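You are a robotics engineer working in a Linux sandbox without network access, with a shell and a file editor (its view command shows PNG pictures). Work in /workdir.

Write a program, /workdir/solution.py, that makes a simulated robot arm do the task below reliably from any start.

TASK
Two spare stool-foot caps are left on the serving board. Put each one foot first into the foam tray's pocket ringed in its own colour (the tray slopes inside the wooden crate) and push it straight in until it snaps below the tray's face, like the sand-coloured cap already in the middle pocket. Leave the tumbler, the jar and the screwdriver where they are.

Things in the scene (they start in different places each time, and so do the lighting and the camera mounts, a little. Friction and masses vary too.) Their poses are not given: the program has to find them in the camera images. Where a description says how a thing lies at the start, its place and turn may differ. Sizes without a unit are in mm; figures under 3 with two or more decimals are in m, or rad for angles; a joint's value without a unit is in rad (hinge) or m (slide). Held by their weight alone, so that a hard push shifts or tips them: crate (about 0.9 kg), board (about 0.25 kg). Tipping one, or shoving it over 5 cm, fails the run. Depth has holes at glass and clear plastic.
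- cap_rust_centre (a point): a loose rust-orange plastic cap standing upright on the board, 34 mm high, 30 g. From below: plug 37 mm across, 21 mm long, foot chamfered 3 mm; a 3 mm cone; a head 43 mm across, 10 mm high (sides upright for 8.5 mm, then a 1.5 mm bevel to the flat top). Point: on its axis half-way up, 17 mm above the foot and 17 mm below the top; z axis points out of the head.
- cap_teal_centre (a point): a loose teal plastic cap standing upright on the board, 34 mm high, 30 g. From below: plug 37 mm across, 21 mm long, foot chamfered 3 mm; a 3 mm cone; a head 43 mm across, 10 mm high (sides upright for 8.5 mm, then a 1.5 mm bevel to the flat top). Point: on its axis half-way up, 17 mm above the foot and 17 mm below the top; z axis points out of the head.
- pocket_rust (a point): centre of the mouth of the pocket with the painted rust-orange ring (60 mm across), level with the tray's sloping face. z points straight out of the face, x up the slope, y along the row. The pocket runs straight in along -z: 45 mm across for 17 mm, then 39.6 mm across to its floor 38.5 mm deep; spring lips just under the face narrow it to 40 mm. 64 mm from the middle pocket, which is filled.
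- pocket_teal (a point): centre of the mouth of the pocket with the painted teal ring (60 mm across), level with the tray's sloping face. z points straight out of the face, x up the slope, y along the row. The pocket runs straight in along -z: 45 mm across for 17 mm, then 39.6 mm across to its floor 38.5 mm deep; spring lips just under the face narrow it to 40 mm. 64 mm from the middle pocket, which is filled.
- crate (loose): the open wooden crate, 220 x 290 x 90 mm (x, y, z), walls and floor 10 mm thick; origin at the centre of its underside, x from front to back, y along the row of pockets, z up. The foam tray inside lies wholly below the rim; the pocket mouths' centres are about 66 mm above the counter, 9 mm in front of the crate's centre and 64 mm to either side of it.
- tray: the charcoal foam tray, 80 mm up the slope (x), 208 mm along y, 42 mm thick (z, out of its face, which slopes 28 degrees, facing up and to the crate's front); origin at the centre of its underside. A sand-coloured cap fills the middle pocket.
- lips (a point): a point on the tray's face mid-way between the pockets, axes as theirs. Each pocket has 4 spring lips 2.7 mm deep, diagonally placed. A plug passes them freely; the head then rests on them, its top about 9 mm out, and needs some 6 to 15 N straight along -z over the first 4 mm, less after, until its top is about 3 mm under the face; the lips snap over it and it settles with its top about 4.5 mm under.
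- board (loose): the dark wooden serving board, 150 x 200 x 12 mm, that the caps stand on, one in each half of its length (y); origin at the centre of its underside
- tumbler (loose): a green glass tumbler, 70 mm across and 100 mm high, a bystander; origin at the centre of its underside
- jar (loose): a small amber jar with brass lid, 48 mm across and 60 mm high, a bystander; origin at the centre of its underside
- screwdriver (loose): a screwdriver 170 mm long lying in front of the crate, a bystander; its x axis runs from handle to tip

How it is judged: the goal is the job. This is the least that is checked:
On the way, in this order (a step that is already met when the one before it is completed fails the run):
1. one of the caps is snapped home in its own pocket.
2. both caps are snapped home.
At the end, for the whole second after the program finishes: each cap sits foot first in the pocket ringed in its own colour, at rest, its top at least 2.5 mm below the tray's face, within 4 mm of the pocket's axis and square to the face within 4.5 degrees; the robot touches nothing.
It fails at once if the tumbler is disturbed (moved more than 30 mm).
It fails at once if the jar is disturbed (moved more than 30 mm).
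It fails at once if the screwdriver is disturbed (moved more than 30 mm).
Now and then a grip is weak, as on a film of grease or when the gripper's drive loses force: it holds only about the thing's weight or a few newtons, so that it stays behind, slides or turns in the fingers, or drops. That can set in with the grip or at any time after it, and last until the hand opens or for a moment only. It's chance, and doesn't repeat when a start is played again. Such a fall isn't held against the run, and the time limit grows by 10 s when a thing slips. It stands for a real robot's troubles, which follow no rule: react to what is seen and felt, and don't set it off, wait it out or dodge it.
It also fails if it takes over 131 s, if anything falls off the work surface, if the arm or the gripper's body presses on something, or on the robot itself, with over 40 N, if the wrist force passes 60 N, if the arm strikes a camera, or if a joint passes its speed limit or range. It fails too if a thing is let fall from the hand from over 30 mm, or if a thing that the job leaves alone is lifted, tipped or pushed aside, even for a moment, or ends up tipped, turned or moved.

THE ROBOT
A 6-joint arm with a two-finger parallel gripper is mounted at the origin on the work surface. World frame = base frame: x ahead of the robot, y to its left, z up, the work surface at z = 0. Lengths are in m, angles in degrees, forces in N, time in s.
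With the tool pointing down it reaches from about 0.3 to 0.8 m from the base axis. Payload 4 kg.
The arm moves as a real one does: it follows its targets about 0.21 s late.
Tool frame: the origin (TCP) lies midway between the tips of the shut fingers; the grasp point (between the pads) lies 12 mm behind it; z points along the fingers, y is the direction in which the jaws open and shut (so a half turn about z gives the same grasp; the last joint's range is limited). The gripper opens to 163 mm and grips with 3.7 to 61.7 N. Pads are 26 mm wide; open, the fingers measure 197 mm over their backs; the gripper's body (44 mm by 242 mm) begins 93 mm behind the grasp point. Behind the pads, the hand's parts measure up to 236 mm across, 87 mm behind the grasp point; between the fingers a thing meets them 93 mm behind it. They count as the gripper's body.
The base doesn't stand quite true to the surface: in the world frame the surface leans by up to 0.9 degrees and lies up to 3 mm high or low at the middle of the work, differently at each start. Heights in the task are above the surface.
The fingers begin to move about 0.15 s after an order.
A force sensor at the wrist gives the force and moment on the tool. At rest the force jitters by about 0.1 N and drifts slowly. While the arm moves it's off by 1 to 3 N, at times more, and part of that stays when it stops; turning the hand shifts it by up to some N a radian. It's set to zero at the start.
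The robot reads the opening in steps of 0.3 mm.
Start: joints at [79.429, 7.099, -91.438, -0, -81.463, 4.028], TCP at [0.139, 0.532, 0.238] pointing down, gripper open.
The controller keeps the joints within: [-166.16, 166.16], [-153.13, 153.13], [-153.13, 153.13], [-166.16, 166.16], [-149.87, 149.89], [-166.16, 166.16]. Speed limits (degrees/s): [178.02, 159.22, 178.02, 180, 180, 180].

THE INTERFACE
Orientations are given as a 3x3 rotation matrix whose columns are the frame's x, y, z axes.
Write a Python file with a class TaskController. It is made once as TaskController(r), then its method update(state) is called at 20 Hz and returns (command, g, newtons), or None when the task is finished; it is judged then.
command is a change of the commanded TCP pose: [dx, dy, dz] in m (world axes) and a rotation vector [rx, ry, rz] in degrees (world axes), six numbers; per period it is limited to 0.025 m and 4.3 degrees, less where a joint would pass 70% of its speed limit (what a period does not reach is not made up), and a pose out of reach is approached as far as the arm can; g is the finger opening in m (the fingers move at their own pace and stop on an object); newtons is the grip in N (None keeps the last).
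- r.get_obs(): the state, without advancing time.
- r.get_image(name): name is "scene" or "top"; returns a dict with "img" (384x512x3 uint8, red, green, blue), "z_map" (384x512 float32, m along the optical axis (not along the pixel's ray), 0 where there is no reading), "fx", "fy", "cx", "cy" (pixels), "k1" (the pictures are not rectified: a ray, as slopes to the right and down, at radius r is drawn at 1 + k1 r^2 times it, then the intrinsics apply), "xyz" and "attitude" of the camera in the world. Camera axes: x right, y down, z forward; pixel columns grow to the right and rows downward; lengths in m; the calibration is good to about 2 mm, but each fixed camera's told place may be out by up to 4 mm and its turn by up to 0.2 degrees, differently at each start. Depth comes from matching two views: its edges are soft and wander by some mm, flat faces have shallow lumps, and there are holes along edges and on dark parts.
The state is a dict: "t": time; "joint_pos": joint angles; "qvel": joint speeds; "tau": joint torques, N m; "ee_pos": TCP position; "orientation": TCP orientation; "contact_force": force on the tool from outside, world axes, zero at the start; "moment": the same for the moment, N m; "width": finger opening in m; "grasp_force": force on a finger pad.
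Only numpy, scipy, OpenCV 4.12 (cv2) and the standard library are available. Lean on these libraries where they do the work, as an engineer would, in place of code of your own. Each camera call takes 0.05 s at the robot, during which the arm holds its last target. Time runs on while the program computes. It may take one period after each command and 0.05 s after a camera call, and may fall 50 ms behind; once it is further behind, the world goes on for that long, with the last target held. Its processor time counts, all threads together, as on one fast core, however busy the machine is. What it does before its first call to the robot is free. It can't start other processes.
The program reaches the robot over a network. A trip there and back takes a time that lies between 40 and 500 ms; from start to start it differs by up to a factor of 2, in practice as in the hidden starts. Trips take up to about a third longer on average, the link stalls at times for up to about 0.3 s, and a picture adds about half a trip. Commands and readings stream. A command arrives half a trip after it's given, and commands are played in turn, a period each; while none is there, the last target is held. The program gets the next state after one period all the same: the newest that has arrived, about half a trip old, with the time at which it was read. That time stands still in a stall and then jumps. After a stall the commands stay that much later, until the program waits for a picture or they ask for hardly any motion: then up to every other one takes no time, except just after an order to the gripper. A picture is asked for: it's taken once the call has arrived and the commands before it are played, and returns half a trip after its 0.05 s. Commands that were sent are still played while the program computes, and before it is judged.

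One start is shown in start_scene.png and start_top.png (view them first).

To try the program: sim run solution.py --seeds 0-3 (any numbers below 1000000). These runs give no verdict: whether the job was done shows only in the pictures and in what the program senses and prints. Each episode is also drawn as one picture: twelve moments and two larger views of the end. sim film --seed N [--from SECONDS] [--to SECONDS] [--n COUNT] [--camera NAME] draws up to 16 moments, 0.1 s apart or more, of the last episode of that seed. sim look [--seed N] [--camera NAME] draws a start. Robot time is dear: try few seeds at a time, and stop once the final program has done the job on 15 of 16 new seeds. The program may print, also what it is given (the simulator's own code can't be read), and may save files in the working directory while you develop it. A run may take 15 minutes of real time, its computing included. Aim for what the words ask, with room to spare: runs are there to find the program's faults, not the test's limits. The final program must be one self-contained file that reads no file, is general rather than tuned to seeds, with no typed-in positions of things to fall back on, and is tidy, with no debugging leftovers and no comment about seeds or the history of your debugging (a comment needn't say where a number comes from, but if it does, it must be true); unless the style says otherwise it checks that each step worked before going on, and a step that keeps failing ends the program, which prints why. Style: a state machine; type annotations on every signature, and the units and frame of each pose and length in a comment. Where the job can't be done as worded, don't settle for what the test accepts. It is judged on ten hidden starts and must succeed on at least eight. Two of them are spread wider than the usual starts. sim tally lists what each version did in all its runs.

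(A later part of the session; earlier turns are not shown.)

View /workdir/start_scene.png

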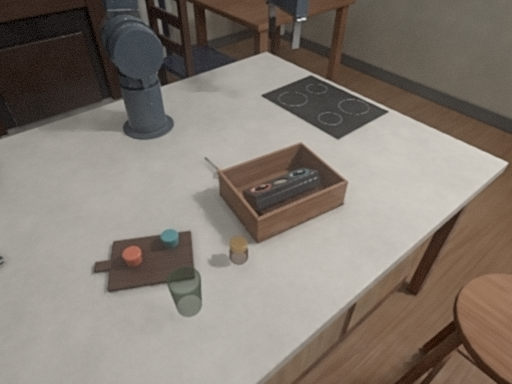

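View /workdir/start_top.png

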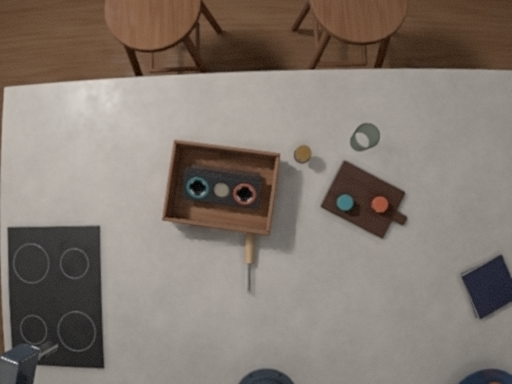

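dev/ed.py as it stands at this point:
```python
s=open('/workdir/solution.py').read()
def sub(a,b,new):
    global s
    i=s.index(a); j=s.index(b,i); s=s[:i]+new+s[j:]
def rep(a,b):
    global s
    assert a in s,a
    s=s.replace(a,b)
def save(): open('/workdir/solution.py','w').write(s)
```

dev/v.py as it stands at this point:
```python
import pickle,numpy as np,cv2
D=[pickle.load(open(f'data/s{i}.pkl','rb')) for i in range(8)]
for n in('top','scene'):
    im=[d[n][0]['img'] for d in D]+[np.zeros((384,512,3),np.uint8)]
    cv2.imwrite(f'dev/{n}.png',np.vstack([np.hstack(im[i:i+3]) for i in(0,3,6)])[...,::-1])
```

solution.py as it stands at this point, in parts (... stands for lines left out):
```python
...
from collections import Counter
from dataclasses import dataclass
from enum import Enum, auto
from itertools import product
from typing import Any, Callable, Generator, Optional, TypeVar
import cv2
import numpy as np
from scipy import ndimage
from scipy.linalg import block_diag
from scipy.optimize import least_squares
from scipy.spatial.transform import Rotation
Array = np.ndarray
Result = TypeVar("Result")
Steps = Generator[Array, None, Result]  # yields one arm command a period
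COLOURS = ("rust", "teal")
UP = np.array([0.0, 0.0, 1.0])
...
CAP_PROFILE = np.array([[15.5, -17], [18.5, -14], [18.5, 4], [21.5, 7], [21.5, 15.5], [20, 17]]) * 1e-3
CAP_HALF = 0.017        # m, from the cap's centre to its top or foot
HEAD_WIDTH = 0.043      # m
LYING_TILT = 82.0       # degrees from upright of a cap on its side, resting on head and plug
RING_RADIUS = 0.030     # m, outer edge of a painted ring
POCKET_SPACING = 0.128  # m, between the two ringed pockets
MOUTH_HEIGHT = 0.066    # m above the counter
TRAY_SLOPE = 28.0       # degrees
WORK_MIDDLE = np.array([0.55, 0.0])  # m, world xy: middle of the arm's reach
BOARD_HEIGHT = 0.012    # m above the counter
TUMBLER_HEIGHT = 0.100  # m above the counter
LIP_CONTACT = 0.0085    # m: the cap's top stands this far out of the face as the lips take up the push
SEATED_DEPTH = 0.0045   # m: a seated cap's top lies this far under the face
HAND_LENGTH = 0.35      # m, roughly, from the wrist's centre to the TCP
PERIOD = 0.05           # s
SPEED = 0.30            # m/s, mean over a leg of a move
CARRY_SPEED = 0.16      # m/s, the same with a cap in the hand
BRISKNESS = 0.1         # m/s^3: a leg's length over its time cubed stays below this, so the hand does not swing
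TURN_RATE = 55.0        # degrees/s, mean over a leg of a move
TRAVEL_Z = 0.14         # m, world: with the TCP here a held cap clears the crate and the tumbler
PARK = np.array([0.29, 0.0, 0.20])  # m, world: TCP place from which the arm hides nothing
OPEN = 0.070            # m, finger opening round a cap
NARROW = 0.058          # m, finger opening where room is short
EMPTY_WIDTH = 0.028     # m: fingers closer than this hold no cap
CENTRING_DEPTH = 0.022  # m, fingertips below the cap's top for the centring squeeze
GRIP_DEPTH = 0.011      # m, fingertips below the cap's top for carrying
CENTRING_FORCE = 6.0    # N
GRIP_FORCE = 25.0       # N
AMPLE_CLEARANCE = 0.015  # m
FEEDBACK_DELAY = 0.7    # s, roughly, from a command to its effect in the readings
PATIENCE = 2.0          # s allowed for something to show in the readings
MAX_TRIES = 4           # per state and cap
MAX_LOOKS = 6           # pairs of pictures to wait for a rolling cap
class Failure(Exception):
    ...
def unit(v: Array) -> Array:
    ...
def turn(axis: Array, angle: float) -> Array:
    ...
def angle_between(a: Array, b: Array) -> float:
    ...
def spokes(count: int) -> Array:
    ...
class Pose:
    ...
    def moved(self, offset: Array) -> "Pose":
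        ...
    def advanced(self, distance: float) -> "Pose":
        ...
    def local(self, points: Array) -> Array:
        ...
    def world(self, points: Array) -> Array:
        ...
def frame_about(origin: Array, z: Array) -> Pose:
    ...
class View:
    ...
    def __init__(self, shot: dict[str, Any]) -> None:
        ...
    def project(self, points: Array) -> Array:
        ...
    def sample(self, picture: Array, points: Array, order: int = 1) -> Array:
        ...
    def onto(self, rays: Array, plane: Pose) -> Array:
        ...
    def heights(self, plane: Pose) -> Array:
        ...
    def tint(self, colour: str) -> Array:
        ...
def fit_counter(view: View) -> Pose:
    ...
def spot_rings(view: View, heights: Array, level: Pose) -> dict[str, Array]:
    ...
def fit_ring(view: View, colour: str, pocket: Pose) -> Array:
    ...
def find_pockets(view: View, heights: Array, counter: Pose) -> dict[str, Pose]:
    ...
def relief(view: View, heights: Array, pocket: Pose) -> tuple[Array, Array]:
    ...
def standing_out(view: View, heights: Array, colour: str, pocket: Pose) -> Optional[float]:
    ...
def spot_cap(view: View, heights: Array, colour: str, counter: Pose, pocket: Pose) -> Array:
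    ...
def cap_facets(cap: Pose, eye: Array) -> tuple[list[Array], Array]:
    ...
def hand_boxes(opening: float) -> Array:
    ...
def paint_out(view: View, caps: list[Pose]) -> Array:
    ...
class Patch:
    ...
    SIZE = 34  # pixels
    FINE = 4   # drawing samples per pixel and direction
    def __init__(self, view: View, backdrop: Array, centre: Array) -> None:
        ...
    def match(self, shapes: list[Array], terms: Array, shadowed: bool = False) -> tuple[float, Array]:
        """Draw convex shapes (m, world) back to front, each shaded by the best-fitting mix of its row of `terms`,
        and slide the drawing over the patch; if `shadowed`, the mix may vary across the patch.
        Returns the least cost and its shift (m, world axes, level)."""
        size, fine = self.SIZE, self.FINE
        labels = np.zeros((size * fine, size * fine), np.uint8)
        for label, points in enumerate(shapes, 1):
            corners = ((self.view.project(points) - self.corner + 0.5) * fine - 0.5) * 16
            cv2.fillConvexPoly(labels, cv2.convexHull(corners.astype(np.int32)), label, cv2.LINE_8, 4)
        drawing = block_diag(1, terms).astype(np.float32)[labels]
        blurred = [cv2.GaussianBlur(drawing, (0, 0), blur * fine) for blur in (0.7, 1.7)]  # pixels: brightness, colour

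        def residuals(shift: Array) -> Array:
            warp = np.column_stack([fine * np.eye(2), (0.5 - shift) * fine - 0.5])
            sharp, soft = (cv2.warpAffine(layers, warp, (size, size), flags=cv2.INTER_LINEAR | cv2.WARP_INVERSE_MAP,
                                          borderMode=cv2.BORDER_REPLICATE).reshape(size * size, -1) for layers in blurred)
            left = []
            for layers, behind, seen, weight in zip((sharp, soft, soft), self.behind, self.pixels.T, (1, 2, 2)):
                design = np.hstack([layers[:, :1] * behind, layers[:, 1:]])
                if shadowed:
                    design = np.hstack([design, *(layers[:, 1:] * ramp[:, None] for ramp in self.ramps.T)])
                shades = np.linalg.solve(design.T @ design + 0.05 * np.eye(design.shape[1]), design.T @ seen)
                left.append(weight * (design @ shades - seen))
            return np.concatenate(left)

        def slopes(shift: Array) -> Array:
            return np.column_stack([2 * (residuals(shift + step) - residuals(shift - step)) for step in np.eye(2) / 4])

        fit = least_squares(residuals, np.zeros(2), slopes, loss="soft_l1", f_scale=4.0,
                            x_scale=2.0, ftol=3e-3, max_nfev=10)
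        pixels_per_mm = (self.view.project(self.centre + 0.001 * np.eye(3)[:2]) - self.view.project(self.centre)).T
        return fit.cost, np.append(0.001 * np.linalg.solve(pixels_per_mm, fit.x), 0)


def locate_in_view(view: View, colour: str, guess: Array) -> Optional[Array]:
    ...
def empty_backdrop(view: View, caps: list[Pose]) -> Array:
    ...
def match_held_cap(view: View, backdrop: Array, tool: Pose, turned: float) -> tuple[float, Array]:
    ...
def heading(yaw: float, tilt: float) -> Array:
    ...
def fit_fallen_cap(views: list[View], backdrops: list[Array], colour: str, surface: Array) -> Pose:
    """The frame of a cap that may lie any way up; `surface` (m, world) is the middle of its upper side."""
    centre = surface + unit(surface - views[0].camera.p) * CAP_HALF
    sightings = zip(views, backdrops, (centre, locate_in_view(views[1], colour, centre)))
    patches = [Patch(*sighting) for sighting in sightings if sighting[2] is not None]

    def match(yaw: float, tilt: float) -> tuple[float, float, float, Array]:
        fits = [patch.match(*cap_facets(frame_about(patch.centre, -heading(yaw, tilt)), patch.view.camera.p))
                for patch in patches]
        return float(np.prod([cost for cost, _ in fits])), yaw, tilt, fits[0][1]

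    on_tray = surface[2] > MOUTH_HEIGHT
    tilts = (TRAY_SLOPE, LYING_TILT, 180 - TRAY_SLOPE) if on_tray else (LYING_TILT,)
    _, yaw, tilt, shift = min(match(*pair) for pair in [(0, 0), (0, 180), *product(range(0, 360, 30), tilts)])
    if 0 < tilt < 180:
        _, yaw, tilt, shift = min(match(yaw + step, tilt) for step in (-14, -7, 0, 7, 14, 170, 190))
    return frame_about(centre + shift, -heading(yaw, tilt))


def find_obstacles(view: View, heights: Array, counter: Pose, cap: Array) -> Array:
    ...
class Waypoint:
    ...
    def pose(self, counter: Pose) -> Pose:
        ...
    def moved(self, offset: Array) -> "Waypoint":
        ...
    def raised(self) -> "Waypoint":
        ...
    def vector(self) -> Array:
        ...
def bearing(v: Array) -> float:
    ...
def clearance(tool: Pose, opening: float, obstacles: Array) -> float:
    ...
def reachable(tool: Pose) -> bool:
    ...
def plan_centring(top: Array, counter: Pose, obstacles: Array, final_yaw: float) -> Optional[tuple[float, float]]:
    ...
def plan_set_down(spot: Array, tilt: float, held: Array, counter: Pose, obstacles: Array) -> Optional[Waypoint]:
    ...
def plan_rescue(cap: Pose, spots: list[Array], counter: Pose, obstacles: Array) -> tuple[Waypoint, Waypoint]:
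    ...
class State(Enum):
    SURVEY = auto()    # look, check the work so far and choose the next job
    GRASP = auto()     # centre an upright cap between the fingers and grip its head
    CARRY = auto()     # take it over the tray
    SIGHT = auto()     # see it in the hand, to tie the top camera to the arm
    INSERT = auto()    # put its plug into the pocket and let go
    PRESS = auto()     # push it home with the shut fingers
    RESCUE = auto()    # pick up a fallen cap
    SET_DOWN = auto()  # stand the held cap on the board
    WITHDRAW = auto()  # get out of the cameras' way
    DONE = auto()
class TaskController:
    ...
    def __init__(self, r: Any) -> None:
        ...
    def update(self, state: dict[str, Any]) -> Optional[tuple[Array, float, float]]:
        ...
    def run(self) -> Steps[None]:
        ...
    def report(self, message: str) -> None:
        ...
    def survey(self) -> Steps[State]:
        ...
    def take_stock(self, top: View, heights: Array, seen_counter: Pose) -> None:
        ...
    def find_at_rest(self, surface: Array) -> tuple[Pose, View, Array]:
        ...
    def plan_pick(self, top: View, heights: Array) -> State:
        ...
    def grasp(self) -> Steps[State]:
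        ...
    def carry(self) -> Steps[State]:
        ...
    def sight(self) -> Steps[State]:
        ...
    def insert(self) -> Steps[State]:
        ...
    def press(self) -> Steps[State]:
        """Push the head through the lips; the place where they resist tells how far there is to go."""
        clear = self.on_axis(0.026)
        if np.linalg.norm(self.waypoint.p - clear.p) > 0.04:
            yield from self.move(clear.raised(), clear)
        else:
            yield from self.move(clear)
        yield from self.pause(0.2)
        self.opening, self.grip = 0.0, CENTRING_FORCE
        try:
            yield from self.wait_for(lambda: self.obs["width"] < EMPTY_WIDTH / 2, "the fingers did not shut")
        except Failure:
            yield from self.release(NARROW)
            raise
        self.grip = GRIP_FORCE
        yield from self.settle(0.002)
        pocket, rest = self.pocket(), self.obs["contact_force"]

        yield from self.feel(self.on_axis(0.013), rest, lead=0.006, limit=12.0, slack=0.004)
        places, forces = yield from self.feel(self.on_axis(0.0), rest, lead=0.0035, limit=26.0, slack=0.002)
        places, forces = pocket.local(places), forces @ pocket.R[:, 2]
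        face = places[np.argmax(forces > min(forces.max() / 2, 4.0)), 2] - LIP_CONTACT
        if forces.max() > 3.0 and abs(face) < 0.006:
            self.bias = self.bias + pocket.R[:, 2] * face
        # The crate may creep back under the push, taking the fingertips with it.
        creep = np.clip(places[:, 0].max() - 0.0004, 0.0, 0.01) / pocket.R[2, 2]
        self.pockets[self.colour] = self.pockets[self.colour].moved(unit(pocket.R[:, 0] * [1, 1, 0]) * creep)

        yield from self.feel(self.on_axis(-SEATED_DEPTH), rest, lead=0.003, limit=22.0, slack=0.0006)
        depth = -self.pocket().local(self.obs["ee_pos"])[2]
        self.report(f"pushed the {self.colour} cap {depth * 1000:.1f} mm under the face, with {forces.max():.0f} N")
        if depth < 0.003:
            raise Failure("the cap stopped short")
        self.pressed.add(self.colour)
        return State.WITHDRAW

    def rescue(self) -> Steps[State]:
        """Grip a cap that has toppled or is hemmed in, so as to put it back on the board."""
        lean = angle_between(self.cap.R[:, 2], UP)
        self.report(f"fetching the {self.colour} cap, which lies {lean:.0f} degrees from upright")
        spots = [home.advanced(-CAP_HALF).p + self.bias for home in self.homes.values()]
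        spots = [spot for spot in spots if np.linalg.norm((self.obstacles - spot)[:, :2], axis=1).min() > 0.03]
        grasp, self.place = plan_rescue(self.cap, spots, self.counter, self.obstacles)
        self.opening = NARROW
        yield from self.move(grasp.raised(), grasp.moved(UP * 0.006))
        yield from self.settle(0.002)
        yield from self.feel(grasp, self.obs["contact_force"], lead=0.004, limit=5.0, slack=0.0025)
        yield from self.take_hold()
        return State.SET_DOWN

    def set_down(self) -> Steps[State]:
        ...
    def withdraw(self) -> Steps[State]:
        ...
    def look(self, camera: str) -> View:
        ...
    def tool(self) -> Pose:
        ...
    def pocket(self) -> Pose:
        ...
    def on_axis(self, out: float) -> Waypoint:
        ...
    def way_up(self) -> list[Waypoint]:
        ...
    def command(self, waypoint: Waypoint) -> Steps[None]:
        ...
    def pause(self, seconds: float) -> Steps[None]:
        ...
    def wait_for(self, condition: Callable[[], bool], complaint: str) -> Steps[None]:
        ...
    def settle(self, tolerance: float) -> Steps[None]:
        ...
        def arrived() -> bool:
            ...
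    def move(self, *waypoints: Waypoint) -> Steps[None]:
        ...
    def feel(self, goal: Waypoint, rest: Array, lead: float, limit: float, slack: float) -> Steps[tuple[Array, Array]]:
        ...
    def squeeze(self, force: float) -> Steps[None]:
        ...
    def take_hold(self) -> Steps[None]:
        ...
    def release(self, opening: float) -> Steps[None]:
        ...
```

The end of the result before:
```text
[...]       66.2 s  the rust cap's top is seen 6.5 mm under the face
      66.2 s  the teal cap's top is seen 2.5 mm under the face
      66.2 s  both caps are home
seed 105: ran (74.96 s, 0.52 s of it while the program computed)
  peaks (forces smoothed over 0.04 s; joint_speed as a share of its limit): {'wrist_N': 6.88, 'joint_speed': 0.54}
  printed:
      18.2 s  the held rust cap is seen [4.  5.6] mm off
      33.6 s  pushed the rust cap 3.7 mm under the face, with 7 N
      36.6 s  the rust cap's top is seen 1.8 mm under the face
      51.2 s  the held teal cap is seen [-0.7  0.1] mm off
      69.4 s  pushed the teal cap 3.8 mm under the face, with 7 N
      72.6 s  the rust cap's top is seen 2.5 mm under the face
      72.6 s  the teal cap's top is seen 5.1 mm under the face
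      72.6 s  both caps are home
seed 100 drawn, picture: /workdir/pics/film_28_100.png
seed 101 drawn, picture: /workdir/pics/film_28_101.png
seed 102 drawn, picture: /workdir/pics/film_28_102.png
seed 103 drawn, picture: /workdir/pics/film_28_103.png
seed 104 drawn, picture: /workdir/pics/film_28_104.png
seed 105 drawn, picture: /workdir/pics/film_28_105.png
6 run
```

```bash
cd /workdir; cat > dev/ends.py <<'E'
import cv2,sys,numpy as np
T=[]
for f in sys.argv[1:]:
    I=cv2.imread(f)[675:,:600];F=I.astype(np.float32);t=cv2.blur(np.minimum(F[...,0],F[...,1])-F[...,2],(15,15));t[380:]=0
    v,u=np.unravel_index(t.argmax(),t.shape);c=cv2.resize(cv2.getRectSubPix(I,(105,71),(float(u+26),float(v))),None,fx=4.4,fy=4.4,interpolation=cv2.INTER_CUBIC)
    c=cv2.convertScaleAbs(c,alpha=1.3);cv2.putText(c,f.split('_')[-1],(5,20),0,.7,(0,255,255),2);T.append(c)
T+=[T[0]*0]*(-len(T)%4)
cv2.imwrite('dev/a.png',np.vstack([np.hstack(T[i:i+4]) for i in range(0,len(T),4)]))
E
python3 dev/ends.py pics/film_28_*; sed -n '1,60p;395,720p' solution.py
```

View /workdir/dev/a.png

```text
"""Put two stool-foot caps into their pockets in a sloping foam tray and snap them home.

Units: lengths in m, angles in degrees, forces in N, times in s, unless a comment says otherwise.
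Frames: poses are in the world (robot base) frame unless a comment names another one.
  tool frame:   origin at the TCP, z along the fingers, y along the jaws' travel.
  pocket frame: origin at the mouth's centre, z out of the tray's face, x up the slope.
  cap frame:    origin half-way up the cap's axis, z out of its head.
A "height" is measured from the counter, which leans a little in the world frame.
"""
from collections import Counter
from dataclasses import dataclass
from enum import Enum, auto
from itertools import product
from typing import Any, Callable, Generator, Optional, TypeVar

import cv2
import numpy as np
from scipy import ndimage
from scipy.linalg import block_diag
from scipy.optimize import least_squares
from scipy.spatial.transform import Rotation

Array = np.ndarray
Result = TypeVar("Result")
Steps = Generator[Array, None, Result]  # yields one arm command a period

COLOURS = ("rust", "teal")
UP = np.array([0.0, 0.0, 1.0])

# The cap's outline from foot to top as (radius, z), m, cap frame.
CAP_PROFILE = np.array([[15.5, -17], [18.5, -14], [18.5, 4], [21.5, 7], [21.5, 15.5], [20, 17]]) * 1e-3
CAP_HALF = 0.017        # m, from the cap's centre to its top or foot
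HEAD_WIDTH = 0.043      # m
LYING_TILT = 82.0       # degrees from upright of a cap on its side, resting on head and plug
RING_RADIUS = 0.030     # m, outer edge of a painted ring
POCKET_SPACING = 0.128  # m, between the two ringed pockets
MOUTH_HEIGHT = 0.066    # m above the counter
TRAY_SLOPE = 28.0       # degrees
WORK_MIDDLE = np.array([0.55, 0.0])  # m, world xy: middle of the arm's reach
BOARD_HEIGHT = 0.012    # m above the counter
TUMBLER_HEIGHT = 0.100  # m above the counter
LIP_CONTACT = 0.0085    # m: the cap's top stands this far out of the face as the lips take up the push
SEATED_DEPTH = 0.0045   # m: a seated cap's top lies this far under the face
HAND_LENGTH = 0.35      # m, roughly, from the wrist's centre to the TCP

PERIOD = 0.05           # s
SPEED = 0.30            # m/s, mean over a leg of a move
CARRY_SPEED = 0.16      # m/s, the same with a cap in the hand
BRISKNESS = 0.1         # m/s^3: a leg's length over its time cubed stays below this, so the hand does not swing
TURN_RATE = 55.0        # degrees/s, mean over a leg of a move
TRAVEL_Z = 0.14         # m, world: with the TCP here a held cap clears the crate and the tumbler
PARK = np.array([0.29, 0.0, 0.20])  # m, world: TCP place from which the arm hides nothing
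OPEN = 0.070            # m, finger opening round a cap
NARROW = 0.058          # m, finger opening where room is short
EMPTY_WIDTH = 0.028     # m: fingers closer than this hold no cap
CENTRING_DEPTH = 0.022  # m, fingertips below the cap's top for the centring squeeze
GRIP_DEPTH = 0.011      # m, fingertips below the cap's top for carrying
CENTRING_FORCE = 6.0    # N
GRIP_FORCE = 25.0       # N
AMPLE_CLEARANCE = 0.015  # m
    def match(yaw: float, tilt: float) -> tuple[float, float, float, Array]:
        fits = [patch.match(*cap_facets(frame_about(patch.centre, -heading(yaw, tilt)), patch.view.camera.p))
                for patch in patches]
        return float(np.prod([cost for cost, _ in fits])), yaw, tilt, fits[0][1]

    on_tray = surface[2] > MOUTH_HEIGHT
    tilts = (TRAY_SLOPE, LYING_TILT, 180 - TRAY_SLOPE) if on_tray else (LYING_TILT,)
    _, yaw, tilt, shift = min(match(*pair) for pair in [(0, 0), (0, 180), *product(range(0, 360, 30), tilts)])
    if 0 < tilt < 180:
        _, yaw, tilt, shift = min(match(yaw + step, tilt) for step in (-14, -7, 0, 7, 14, 170, 190))
    return frame_about(centre + shift, -heading(yaw, tilt))


def find_obstacles(view: View, heights: Array, counter: Pose, cap: Array) -> Array:
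    """Points (m, world) on and inside whatever stands on the counter, except the cap centred at `cap`."""
    smooth = cv2.medianBlur(np.nan_to_num(heights).astype(np.float32), 3)
    glass = ndimage.binary_opening(np.isnan(heights) & (view.ycc[..., 0] > 45), np.ones((4, 4)))
    smooth[glass] = TUMBLER_HEIGHT
    solid = (smooth > 0.021) & (smooth < 0.13)
    points = view.onto(view.rays[solid], counter)
    points += (view.camera.p - points) * (smooth[solid] / counter.local(view.camera.p)[2])[:, None]
    # The depth smears the cap's edge outwards, but no higher than the cap itself.
    own = np.linalg.norm((points - cap)[:, :2], axis=1) < np.where(points[:, 2] < cap[2] + 0.024, 0.040, 0.024)
    return np.vstack([points[~own] * [1, 1, share] for share in (1.0, 0.8, 0.6, 0.4)])


# ---------------------------------------------------------------- grasp planning

@dataclass(frozen=True)
class Waypoint:
    """A pose of the tool with its jaws level with the counter."""
    p: Array           # TCP, m, world
    yaw: float         # degrees: bearing of the tool's x axis
    tilt: float = 0.0  # degrees: lean of the fingers from straight down towards that bearing

    def pose(self, counter: Pose) -> Pose:
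        """The tool frame in the world."""
        lean = Rotation.from_euler("ZYX", [self.yaw, -self.tilt, 180], degrees=True)
        return Pose(self.p, counter.R @ lean.as_matrix())

    def moved(self, offset: Array) -> "Waypoint":
        """This waypoint shifted by `offset` (m, world axes)."""
        return Waypoint(self.p + offset, self.yaw, self.tilt)

    def raised(self) -> "Waypoint":
        """This waypoint lifted straight up to the travelling level."""
        return self.moved(UP * max(TRAVEL_Z - self.p[2], 0.0))

    def vector(self) -> Array:
        """x, y, z (m, world), yaw and tilt (degrees)."""
        return np.array([*self.p, self.yaw, self.tilt])


def bearing(v: Array) -> float:
    """Direction of a world vector about the vertical, degrees."""
    return float(np.degrees(np.arctan2(v[1], v[0])))


def clearance(tool: Pose, opening: float, obstacles: Array) -> float:
    """Least distance (m) from the hand to the obstacle points (m, world), up to AMPLE_CLEARANCE."""
    points = tool.local(obstacles)
    points = points[np.all(abs(points[:, :2]) < [0.07, 0.14], axis=1)]
    gaps = [(abs(points - centre) - half).max(axis=1) for centre, half in hand_boxes(opening)]
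    return float(np.min(gaps, initial=AMPLE_CLEARANCE))


def reachable(tool: Pose) -> bool:
    """Whether the wrist is within reach and the hand is well away from lining up with the forearm."""
    wrist = tool.advanced(-HAND_LENGTH).p
    return 0.25 < np.hypot(*wrist[:2]) < 0.82 and tool.R[:2, 2] @ unit(wrist[:2]) < 0.52


def plan_centring(top: Array, counter: Pose, obstacles: Array, final_yaw: float) -> Optional[tuple[float, float]]:
    """Yaws (degrees) for two squeezes at right angles on an upright cap whose top is at `top` (m, world)."""
    yaws = bearing(top) + np.arange(-135, 136, 15)
    room = [clearance(Waypoint(top - UP * CENTRING_DEPTH, yaw).pose(counter), OPEN, obstacles) for yaw in yaws]
    sweeps = [(min(room[i:i + 7]), yaws[i], yaws[i + 6]) for i in range(len(yaws) - 6)]
    sweeps += [(gap, last, first) for gap, first, last in sweeps]
    gap, first, last = max(sweeps, key=lambda s: (s[0], -abs(s[2] - final_yaw) - 0.5 * abs(s[1])))
    return (first, last) if gap > 0.004 else None


def plan_set_down(spot: Array, tilt: float, held: Array, counter: Pose, obstacles: Array) -> Optional[Waypoint]:
    """The roomiest waypoint with this tilt that puts the point `held` (m, tool frame) at `spot` (m, world)."""
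    options = []
    for swing in range(-105, 106, 15):
        waypoint = Waypoint(spot, bearing(spot) + swing, tilt)
        waypoint = waypoint.moved(-waypoint.pose(counter).R @ held)
        tool = waypoint.pose(counter)
        if reachable(tool) and (gap := clearance(tool, OPEN, obstacles)) > 0.004:
            options.append((gap, -abs(swing), waypoint))
    return max(options, key=lambda option: option[:2])[2] if options else None


def plan_rescue(cap: Pose, spots: list[Array], counter: Pose, obstacles: Array) -> tuple[Waypoint, Waypoint]:
    """A grasp on a fallen cap, and a set-down on one of `spots` (m, world, on the board) that leaves it
    upright if one turn of the hand can, or else nearer to upright."""
    foot = -cap.R[:, 2]
    swings = (bearing(foot) - bearing(cap.p) + np.arange(0, 360, 15) + 180) % 360 - 180
    options = []
    for swing, tilt in product(swings[abs(swings) <= 105], range(-45, 46, 9)):
        yaw = bearing(cap.p) + swing
        square = abs(foot @ heading(yaw + 90, 90)) < 0.1  # the jaws close across the head
        grasp = Waypoint(cap.advanced(0.006 * square).p + heading(yaw, tilt) * 0.007, yaw, tilt)
        lowest = grasp.p[2] - 0.013 * abs(np.sin(np.radians(tilt)))  # m, world: z of the fingertips' lower corners
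        grasp = grasp.moved(UP * max(0.0, cap.p[2] - 0.011 - lowest))
        tool = grasp.pose(counter)
        if (tilt and not square) or not reachable(tool) or (gap := clearance(tool, NARROW, obstacles)) <= 0:
            continue
        if not square:  # the cap can be taken out into the open, but not turned
            outcomes = [(90, 0)]
        else:
            cap_tilt = np.degrees(np.arctan2(foot @ heading(yaw, 90), -foot[2]))
            outcomes = [(abs(goal), (tilt + goal - cap_tilt + 180) % 360 - 180) for goal in (0, -90, 90, 180)]
        options += [((gap < 0.002, goal, max(abs(tilt), abs(end_tilt)) - 3000 * gap), grasp, end_tilt)
                    for goal, end_tilt in outcomes if abs(end_tilt) <= 63]
    for (_, goal, _), grasp, end_tilt in sorted(options, key=lambda option: option[0]):
        lift = CAP_HALF if goal in (0, 180) else HEAD_WIDTH / 2
        for spot in spots:
            place = plan_set_down(spot + UP * lift, end_tilt, grasp.pose(counter).local(cap.p), counter, obstacles)
            if place is not None:
                return grasp, place
    raise Failure("the fingers cannot get round the fallen cap")


# ---------------------------------------------------------------- the state machine

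class State(Enum):
    SURVEY = auto()    # look, check the work so far and choose the next job
    GRASP = auto()     # centre an upright cap between the fingers and grip its head
    CARRY = auto()     # take it over the tray
    SIGHT = auto()     # see it in the hand, to tie the top camera to the arm
    INSERT = auto()    # put its plug into the pocket and let go
    PRESS = auto()     # push it home with the shut fingers
    RESCUE = auto()    # pick up a fallen cap
    SET_DOWN = auto()  # stand the held cap on the board
    WITHDRAW = auto()  # get out of the cameras' way
    DONE = auto()


class TaskController:
    """Each state is a generator that yields one command a period and returns the next state."""

    def __init__(self, r: Any) -> None:
        self.robot = r
        self.obs: dict[str, Any] = r.get_obs()
        self.commanded = self.tool()  # where the commands sent so far put the tool, world
        self.waypoint = Waypoint(self.commanded.p, bearing(self.commanded.R[:, 0]))
        self.opening = OPEN           # m
        self.grip = GRIP_FORCE        # N
        self.holding = False
        self.counter = Pose(np.zeros(3), np.eye(3))  # world; z is the counter's normal
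        self.bias = np.zeros(3)       # m, world axes: add to what the top camera shows to get the arm's frame
        self.backdrops: list[Array] = []     # the top and scene pictures without arm or caps
        self.obstacles = np.empty((0, 3))    # m, world
        self.pockets: dict[str, Pose] = {}   # world, without the bias
        self.homes: dict[str, Pose] = {}     # the caps' frames at the start, world, without the bias
        self.touched: set[str] = set()       # caps that may no longer stand as they did at the start
        self.pressed: set[str] = set()       # caps that were felt going all the way in
        self.suspected: set[str] = set()     # caps that were put back because they looked askew in the hand
        self.colour = COLOURS[0]             # the cap being worked on
        self.cap = self.counter              # its frame at the last survey, world
        self.yaws = (0.0, 0.0)               # degrees: the two squeezes planned for it
        self.place: Optional[Waypoint] = None  # where to stand it down if need be
        self.machine = self.run()

    def update(self, state: dict[str, Any]) -> Optional[tuple[Array, float, float]]:
        """One control period."""
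        self.obs = state
        command = next(self.machine, None)
        return None if command is None else (command, self.opening, self.grip)

    def run(self) -> Steps[None]:
        """Step through the states; after a failure make the hand safe and look again."""
        handlers = {State.SURVEY: self.survey, State.GRASP: self.grasp, State.CARRY: self.carry,
                    State.SIGHT: self.sight, State.INSERT: self.insert, State.PRESS: self.press,
                    State.RESCUE: self.rescue, State.SET_DOWN: self.set_down, State.WITHDRAW: self.withdraw}
        failures: Counter[tuple[State, str]] = Counter()
        state = State.SURVEY
        while state is not State.DONE:
            try:
                state = yield from handlers[state]()
            except Failure as failure:
                self.report(f"{state.name} failed: {failure}")
                failures[state, self.colour] += 1
                if failures[state, self.colour] >= MAX_TRIES:
                    self.report(f"giving up: {state.name} failed {MAX_TRIES} times")
                    return
                state = State.SET_DOWN if self.holding else State.WITHDRAW
        self.report("both caps are home")

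    def report(self, message: str) -> None:
        """Print a message with the time."""
        print(f"{self.obs['t']:6.1f} s  {message}")

    # ---- states

    def survey(self) -> Steps[State]:
        """Find the pockets and the first cap that is not yet home."""
        yield from self.settle(0.02)
        top = self.look("top")
        seen_counter = fit_counter(top)
        heights = top.heights(seen_counter)
        if not self.homes:
            self.take_stock(top, heights, seen_counter)
        else:
            self.pockets = find_pockets(top, heights, self.counter)
        for colour in COLOURS:
            self.colour = colour
            out = standing_out(top, heights, colour, self.pockets[colour])
            if out is None:
                return self.plan_pick(top, heights)
            if colour not in self.pressed or out > 0:
                return State.PRESS
            self.report(f"the {colour} cap's top is seen {-out * 1000:.1f} mm under the face")
        return State.DONE

    def take_stock(self, top: View, heights: Array, seen_counter: Pose) -> None:
        """Note the counter's plane, the pockets, where the caps stand, and what lies behind them."""
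        side = self.look("scene")
        other = fit_counter(side)
        # The cameras give the counter's lean well, but its level less surely than it is known already.
        level = np.clip(0.15 * (seen_counter.p[2] + other.p[2]), -0.002, 0.002)
        self.counter = frame_about(np.array([*WORK_MIDDLE, level]), unit(seen_counter.R[:, 2] + other.R[:, 2]))
        self.pockets = find_pockets(top, heights, self.counter)
        tops = self.counter.advanced(BOARD_HEIGHT + 2 * CAP_HALF)
        rays = [spot_cap(top, heights, colour, self.counter, self.pockets[colour]) - top.camera.p for colour in COLOURS]
        caps = [Pose(top.onto(ray, tops), tops.R).advanced(-CAP_HALF) for ray in rays]
        self.backdrops = [empty_backdrop(view, caps) for view in (top, side)]
        self.homes = dict(zip(COLOURS, caps))

    def find_at_rest(self, surface: Array) -> tuple[Pose, View, Array]:
        """Watch the cap last seen at `surface` (m, world) until it has stopped rolling.
        Returns its frame, and the last top view with its heights."""
        for _ in range(MAX_LOOKS):
            side, top = self.look("scene"), self.look("top")
            heights = top.heights(fit_counter(top))
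            before, surface = surface, spot_cap(top, heights, self.colour, self.counter, self.pockets[self.colour])
            if np.hypot(*(surface - before)[:2]) < 0.002:
                return fit_fallen_cap([top, side], self.backdrops, self.colour, surface), top, heights
        raise Failure(f"the {self.colour} cap does not come to rest")

    def plan_pick(self, top: View, heights: Array) -> State:
        """Locate the loose cap and decide whether it can be gripped for the pocket as it stands."""
        self.pressed.discard(self.colour)
        surface = spot_cap(top, heights, self.colour, self.counter, self.pockets[self.colour])
        cap = self.homes[self.colour]
        if self.colour in self.touched or np.hypot(*(surface - cap.p)[:2]) > 0.004:
            cap, top, heights = self.find_at_rest(surface)
        self.touched.add(self.colour)
        self.obstacles = find_obstacles(top, heights, self.counter, cap.p) + self.bias
        self.cap = cap.moved(self.bias)
        if angle_between(cap.R[:, 2], UP) < 5:
            yaws = plan_centring(self.cap.advanced(CAP_HALF).p, self.counter, self.obstacles, self.on_axis(0).yaw)
            if yaws is not None:
                self.yaws = yaws
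                return State.GRASP
        return State.RESCUE

    def grasp(self) -> Steps[State]:
        """A light squeeze and then a grip at right angles to it leave the cap on the tool's axis."""
        top = self.cap.advanced(CAP_HALF).p
        centring = Waypoint(top - UP * CENTRING_DEPTH, self.yaws[0])
        self.place = Waypoint(top - UP * GRIP_DEPTH, self.yaws[1])
        self.opening = OPEN
        yield from self.move(centring.raised(), centring)
        yield from self.settle(0.003)
        yield from self.squeeze(CENTRING_FORCE)
        yield from self.release(OPEN)
        yield from self.move(self.place)
        yield from self.pause(0.3)
        yield from self.take_hold()
        if abs(self.obs["width"] - HEAD_WIDTH) > 0.002:
            yield from self.release(OPEN)
            raise Failure("the fingers did not close squarely on the head")
        return State.CARRY

    def carry(self) -> Steps[State]:
        """Hold the cap over the middle pocket, where no ring of its own colour lies behind it."""
        middle = sum(pocket.p for pocket in self.pockets.values()) / 2
        show = self.on_axis(0.04).moved(middle - self.pockets[self.colour].p)
        yield from self.move(self.waypoint.raised(), show.raised(), show)
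        yield from self.settle(0.0015)
        return State.SIGHT

    def sight(self) -> Steps[State]:
        """The top camera's error at the held cap is also its error at the pockets just below."""
        side, top = self.look("scene"), self.look("top")
        yield from self.pause(PERIOD)
        tool = self.tool().moved(-self.bias)
        straight, *askew = (match_held_cap(side, self.backdrops[1], tool, turned)[0] for turned in (0, -28, 28))
        # A cap that looks askew again after a fresh grip is left to the force guard of the insertion.
        if min(askew) < 0.96 * straight and self.colour not in self.suspected:
            self.suspected.add(self.colour)
            raise Failure("the cap has turned in the fingers")
        shift = match_held_cap(top, self.backdrops[0], tool, 0)[1]
        self.report(f"the held {self.colour} cap is seen {np.round(shift[:2] * 1000, 1)} mm off")
        if np.linalg.norm(self.bias - shift) > 0.016:
            raise Failure("the cap is not seen where the hand should hold it")
        self.bias = self.bias - shift
        return State.INSERT

    def insert(self) -> Steps[State]:
        """Feed the plug in until the fingertips are just clear of the face, and let go."""
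        yield from self.move(self.on_axis(0.036), self.on_axis(0.026))
        yield from self.settle(0.002)
        rest = self.obs["contact_force"]
        yield from self.feel(self.on_axis(0.005), rest, lead=0.005, limit=12.0, slack=0.0015)
        if self.pocket().local(self.obs["ee_pos"])[2] > 0.010:
            raise Failure("the plug did not go into the pocket")
        yield from self.release(NARROW)
        return State.PRESS

    def press(self) -> Steps[State]:
        """Push the head through the lips; the place where they resist tells how far there is to go."""
        clear = self.on_axis(0.026)
        if np.linalg.norm(self.waypoint.p - clear.p) > 0.04:
            yield from self.move(clear.raised(), clear)
        else:
            yield from self.move(clear)
        yield from self.pause(0.2)
        self.opening, self.grip = 0.0, CENTRING_FORCE
        try:
            yield from self.wait_for(lambda: self.obs["width"] < EMPTY_WIDTH / 2, "the fingers did not shut")
        except Failure:
            yield from self.release(NARROW)
```

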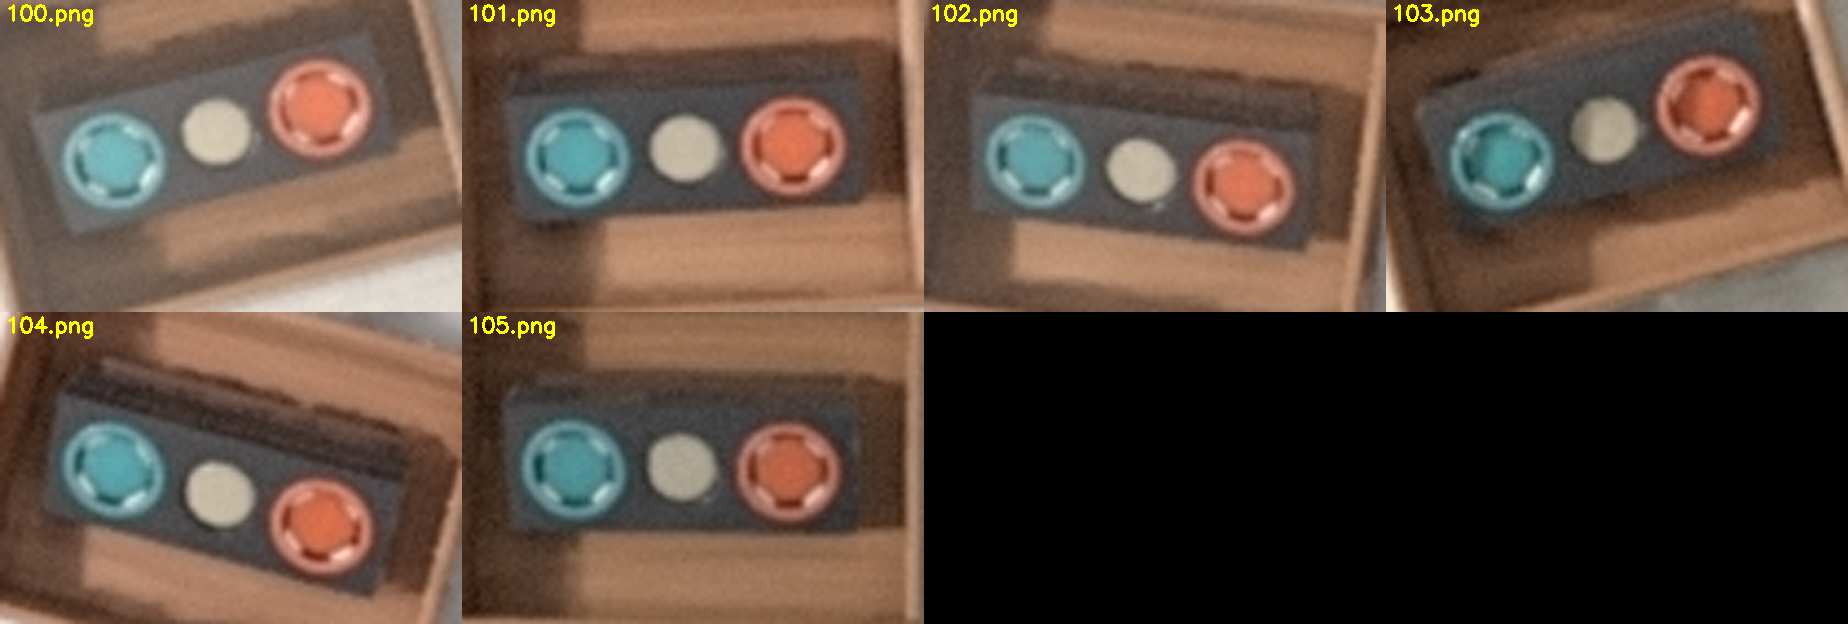

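```bash
cd /workdir/dev; python3 - <<'E'
from ed import *
sub('    """Yaws (degrees) for two squeezes','def plan_set_down','''    """Yaws (degrees) for two squeezes on an upright cap whose top is at `top` (m, world): at right angles
    if there is room, the second near `final_yaw`. None if the cap is hemmed in."""
    step = 5  # degrees
    yaws = bearing(top) + np.arange(-135, 136, step)
    room = [clearance(Waypoint(top - UP * CENTRING_DEPTH, yaw).pose(counter), OPEN, obstacles) for yaw in yaws]
    for span in (angle // step for angle in (90, 70, 50)):
        sweeps = [(min(room[i:i + span + 1]), yaws[i], yaws[i + span]) for i in range(len(yaws) - span)]
        sweeps += [(gap, last, first) for gap, first, last in sweeps]
        gap, first, last = max(sweeps, key=lambda s: (s[0], -abs(s[2] - final_yaw) - 0.5 * abs(s[1])))
        if gap > LEAST_CLEARANCE:
            return first, last
    return None


''')
rep('OPEN, obstacles)) > 0.004:','OPEN, obstacles)) > LEAST_CLEARANCE:')
rep('AMPLE_CLEARANCE = 0.015  # m\n','LEAST_CLEARANCE = 0.004  # m, between the open hand and other things\nAMPLE_CLEARANCE = 0.015  # m: more than this is no better\n')
rep('''        failures: Counter[tuple[State, str]] = Counter()
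''','''        failures: Counter[tuple[State, str]] = Counter()  # by state and cap
''')
rep('''        self.pressed: set[str] = set()       # caps that were felt going all the way in
''','''        self.presses: Counter[str] = Counter()  # how often each cap was felt going all the way in
        self.rescues: Counter[str] = Counter()  # how often each cap had to be fetched
''')
rep('self.pressed.discard(self.colour)','self.presses[self.colour] = 0')
rep('self.pressed.add(self.colour)','self.presses[self.colour] += 1')
rep('''            if colour not in self.pressed or out > 0:
                return State.PRESS
''','''            # The depth reading is good to a millimetre or two: when in doubt, press once more.
            if self.presses[colour] < (2 if out > -0.002 else 1):
                return State.PRESS
            if out > 0:
                raise Failure(f"the {colour} cap still stands out of its pocket")
''')
sub('        face = places[np.argmax','            self.bias = self.bias + pocket','''        onset = np.flatnonzero(forces[:forces.argmax()] < min(forces.max() / 2, 4.0)).max(initial=0)
        face = places[onset, 2] - LIP_CONTACT  # m, pocket frame: where the face really is
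        if forces.max() > 3.0 and abs(face) < 0.006 and places[-1, 2] < 0.003:
''')
rep('''places, forces = pocket.local(places), forces @ pocket.R[:, 2]
''','''places, forces = pocket.local(places), forces @ pocket.R[:, 2]  # m, pocket frame; N along its axis
''')
rep('0.0, 0.01) / pocket.R[2, 2]\n','0.0, 0.01) / pocket.R[2, 2]  # m, level\n')
rep('''        yield from self.feel(self.on_axis(-SEATED_DEPTH), rest, lead=0.003, limit=22.0, slack=0.0006)
        depth = -self.pocket().local(self.obs["ee_pos"])[2]
''','''        goal = SEATED_DEPTH + (0.003 if self.presses[self.colour] else 0.0003)  # m under the face
        yield from self.feel(self.on_axis(-goal), rest, lead=0.003, limit=16.0, slack=0.0008)
        depth = -self.pocket().local(self.obs["ee_pos"])[2]  # m under the face
''')
rep('''        lean = angle_between(self.cap''','''        self.rescues[self.colour] += 1
        if self.rescues[self.colour] > MAX_TRIES:
            raise Failure("the cap will not stand upright on the board")
        lean = angle_between(self.cap''')
rep('        top = self.cap.advanced(CAP_HALF).p\n','        top = self.cap.advanced(CAP_HALF).p  # m, world\n')
rep('self.pockets.values()) / 2\n','self.pockets.values()) / 2  # m, world\n')
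rep('-0.002, 0.002)\n','-0.002, 0.002)  # m, world z\n')
rep('tool = self.tool().moved(-self.bias)\n','tool = self.tool().moved(-self.bias)  # world, where the top camera should show it\n')
rep('tool, 0)[1]\n','tool, 0)[1]  # m, world axes\n')
rep('for home in self.homes.values()]\n','for home in self.homes.values()]  # m, world\n')
rep('else HEAD_WIDTH / 2\n',"else HEAD_WIDTH / 2  # m, the cap's centre above the board\n")
rep('        options += [((gap','        # Ranked by: not too tight, nearest to upright, then little tilt and much room.\n        options += [((gap')
rep('views[0].camera.p) * CAP_HALF\n','views[0].camera.p) * CAP_HALF  # m, world\n')
rep('''        pixels_per_mm = (self.view.project(self.centre + 0.001 * np.eye(3)[:2]) - self.view.project(self.centre)).T''','''        pixels_per_mm = (self.view.project(self.centre + 0.001 * np.eye(3)[:2]) - self.view.project(self.centre)).T''')
sub('            sharp, soft = (cv2.warpAffine','            left = []','''            sharp, soft = (cv2.warpAffine(layers, warp, (size, size), flags=cv2.INTER_LINEAR | cv2.WARP_INVERSE_MAP,
                                          borderMode=cv2.BORDER_REPLICATE).reshape(size * size, -1)
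                           for layers in blurred)
''')
save()
E
cd ..; cat > dev/t7.py <<'E'
import pickle,sys,time
sys.path.insert(0,'.')
from solution import *
for i in range(8):
    d=pickle.load(open(f'data/s{i}.pkl','rb'));o=[]
    for sh in d['top']:
        v=View(sh);c=fit_counter(v);h=v.heights(c);c0=Pose(c.p*[1,1,0],c.R);P=find_pockets(v,h,c0)
        for k in COLOURS:
            assert standing_out(v,h,k,P[k]) is None
            p=spot_cap(v,h,k,c0,P[k]);y=plan_centring(p,c0,find_obstacles(v,h,c0,p-UP*.017),0);o.append(y and round(y[1]-y[0]))
    print(i,o)
E
OMP_NUM_THREADS=1 python3 dev/t7.py
cat > dev/rep.py <<'E'

_B2=TaskController
_so=standing_out
def standing_out(v,h,c,p):
    o=_so(v,h,c,p)
    return -0.001 if o is not None and o<0 and c=='rust' else o
class TaskController(_B2):
    def inject(s,o):
        if s.tag=='insert' and s.vis['insert']==2:
            s.k=getattr(s,'k',0)+1
            k0=[12,50][int(s.im[0][4]['xyz'][0]*1e6)==499735]
            if s.k==k0:print('DROP',k0)
            if k0<=s.k<k0+7: return o[0],.046,o[2]
        return o
E
cat solution.py dev/logtail.py dev/rep.py > dev/runr.py; sim run dev/runr.py --seeds 3,5
```

```text
0 [-90, -90, -90, -90, -90, -90, -90, -90, -90, -90, -90, -90]
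1 [90, 90, 90, 90, 90, 90, 90, 90, 90, 90, 90, 90]
2 [-90, -90, -90, -90, -90, -90, -90, -90, -90, -90, -90, -90]
3 [-90, 90, -90, 90, -90, 90, -90, 90, -90, 90, -90, 90]
4 [90, 90, 90, 90, 90, 90, 90, 90, 90, 90, 90, 90]
5 [-90, -90, -90, -90, -90, -90, -90, -90, -90, -90, -90, -90]
6 [90, 90, 90, 90, 90, 90, 90, 90, 90, 90, 90, 90]
7 [90, 90, 90, 90, 90, 90, 90, 90, 90, 90, 90, 90]
seed 3: stopped at 141.01 s: out of time (141.01 s, 2.67 s of it while the program computed)
  peaks (forces smoothed over 0.04 s; joint_speed as a share of its limit): {'wrist_N': 8.17, 'joint_speed': 0.46}
  printed:
    [survey 0.0] [grasp 0.0] [carry 10.8] [sight 15.6]   17.4 s  the held rust cap is seen [-0.7 -2.6] mm off
    [insert 17.4] [press 23.9]   33.3 s  pushed the rust cap 4.1 mm under the face, with 8 N
    [withdraw 33.3] [survey 35.9] [press 36.5]   48.8 s  pushed the rust cap 6.7 mm under the face, with 1 N
    [withdraw 48.8] [survey 51.4]   52.0 s  the rust cap's top is seen 1.0 mm under the face
    [grasp 52.0] [carry 60.6] [sight 66.1]   67.8 s  the held teal cap is seen [-0.5 -0.1] mm off
    [insert 67.8] DROP 12
      69.5 s  INSERT failed: the cap slipped out of the fingers
    [withdraw 69.5] [survey 72.1]   72.7 s  the rust cap's top is seen 1.0 mm under the face
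    [rescue 72.7]   72.7 s  fetching the teal cap, which lies 82 degrees from upright
      72.7 s  RESCUE failed: the fingers cannot get round the fallen cap
    [withdraw 72.7] [survey 75.8]   75.8 s  the rust cap's top is seen 1.0 mm under the face
    [rescue 75.8]   75.8 s  fetching the teal cap, which lies 82 degrees from upright
      75.8 s  RESCUE failed: the fingers cannot get round the fallen cap
    [withdraw 75.8] [survey 78.8]   78.8 s  the rust cap's top is seen 1.0 mm under the face
    [rescue 78.8]   78.8 s  fetching the teal cap, which lies 82 degrees from upright
    [set_down 87.6] [withdraw 96.1] [survey 98.1]   98.7 s  the rust cap's top is seen 1.0 mm under the face
    [rescue 98.7]   98.7 s  fetching the teal cap, which lies 82 degrees from upright
    [set_down 107.4] [withdraw 114.8] [survey 117.2]  117.8 s  the rust cap's top is seen 1.0 mm under the face
    [grasp 117.8] [carry 128.5] data/r_495097.pkl
    [sight 133.3]  135.0 s  the held teal cap is seen [0.  0.2] mm off
    [insert 135.0] 
seed 5: ran (92.88 s, 0.73 s of it while the program computed)
  peaks (forces smoothed over 0.04 s; joint_speed as a share of its limit): {'wrist_N': 8.49, 'joint_speed': 0.66}
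  printed:
    [survey 0.0] [grasp 0.0] [carry 10.5] [sight 15.5]   17.1 s  the held rust cap is seen [-1.  1.] mm off
    [insert 17.1] [press 23.4]   33.0 s  pushed the rust cap 4.0 mm under the face, with 9 N
    [withdraw 33.0] [survey 35.4] [press 35.9]   50.6 s  pushed the rust cap 6.4 mm under the face, with 0 N
    [withdraw 50.6] [survey 53.1]   53.6 s  the rust cap's top is seen 1.0 mm under the face
    [grasp 53.6] [carry 62.2] [sight 67.6]   69.1 s  the held teal cap is seen [ 0.1 -0.2] mm off
    [insert 69.1] DROP 50
      72.7 s  INSERT failed: the cap slipped out of the fingers
    [withdraw 72.7] [survey 75.2]   75.7 s  the rust cap's top is seen 1.0 mm under the face
    [press 75.7]   87.5 s  pushed the teal cap 4.0 mm under the face, with 8 N
    [withdraw 87.5] [survey 90.0]   90.5 s  the rust cap's top is seen 1.0 mm under the face
      90.5 s  the teal cap's top is seen 4.7 mm under the face
      90.5 s  both caps are home
    data/r_499735.pkl
seed 3 drawn, picture: /workdir/pics/film_30_3.png
seed 5 drawn, picture: /workdir/pics/film_30_5.png
2 run
```

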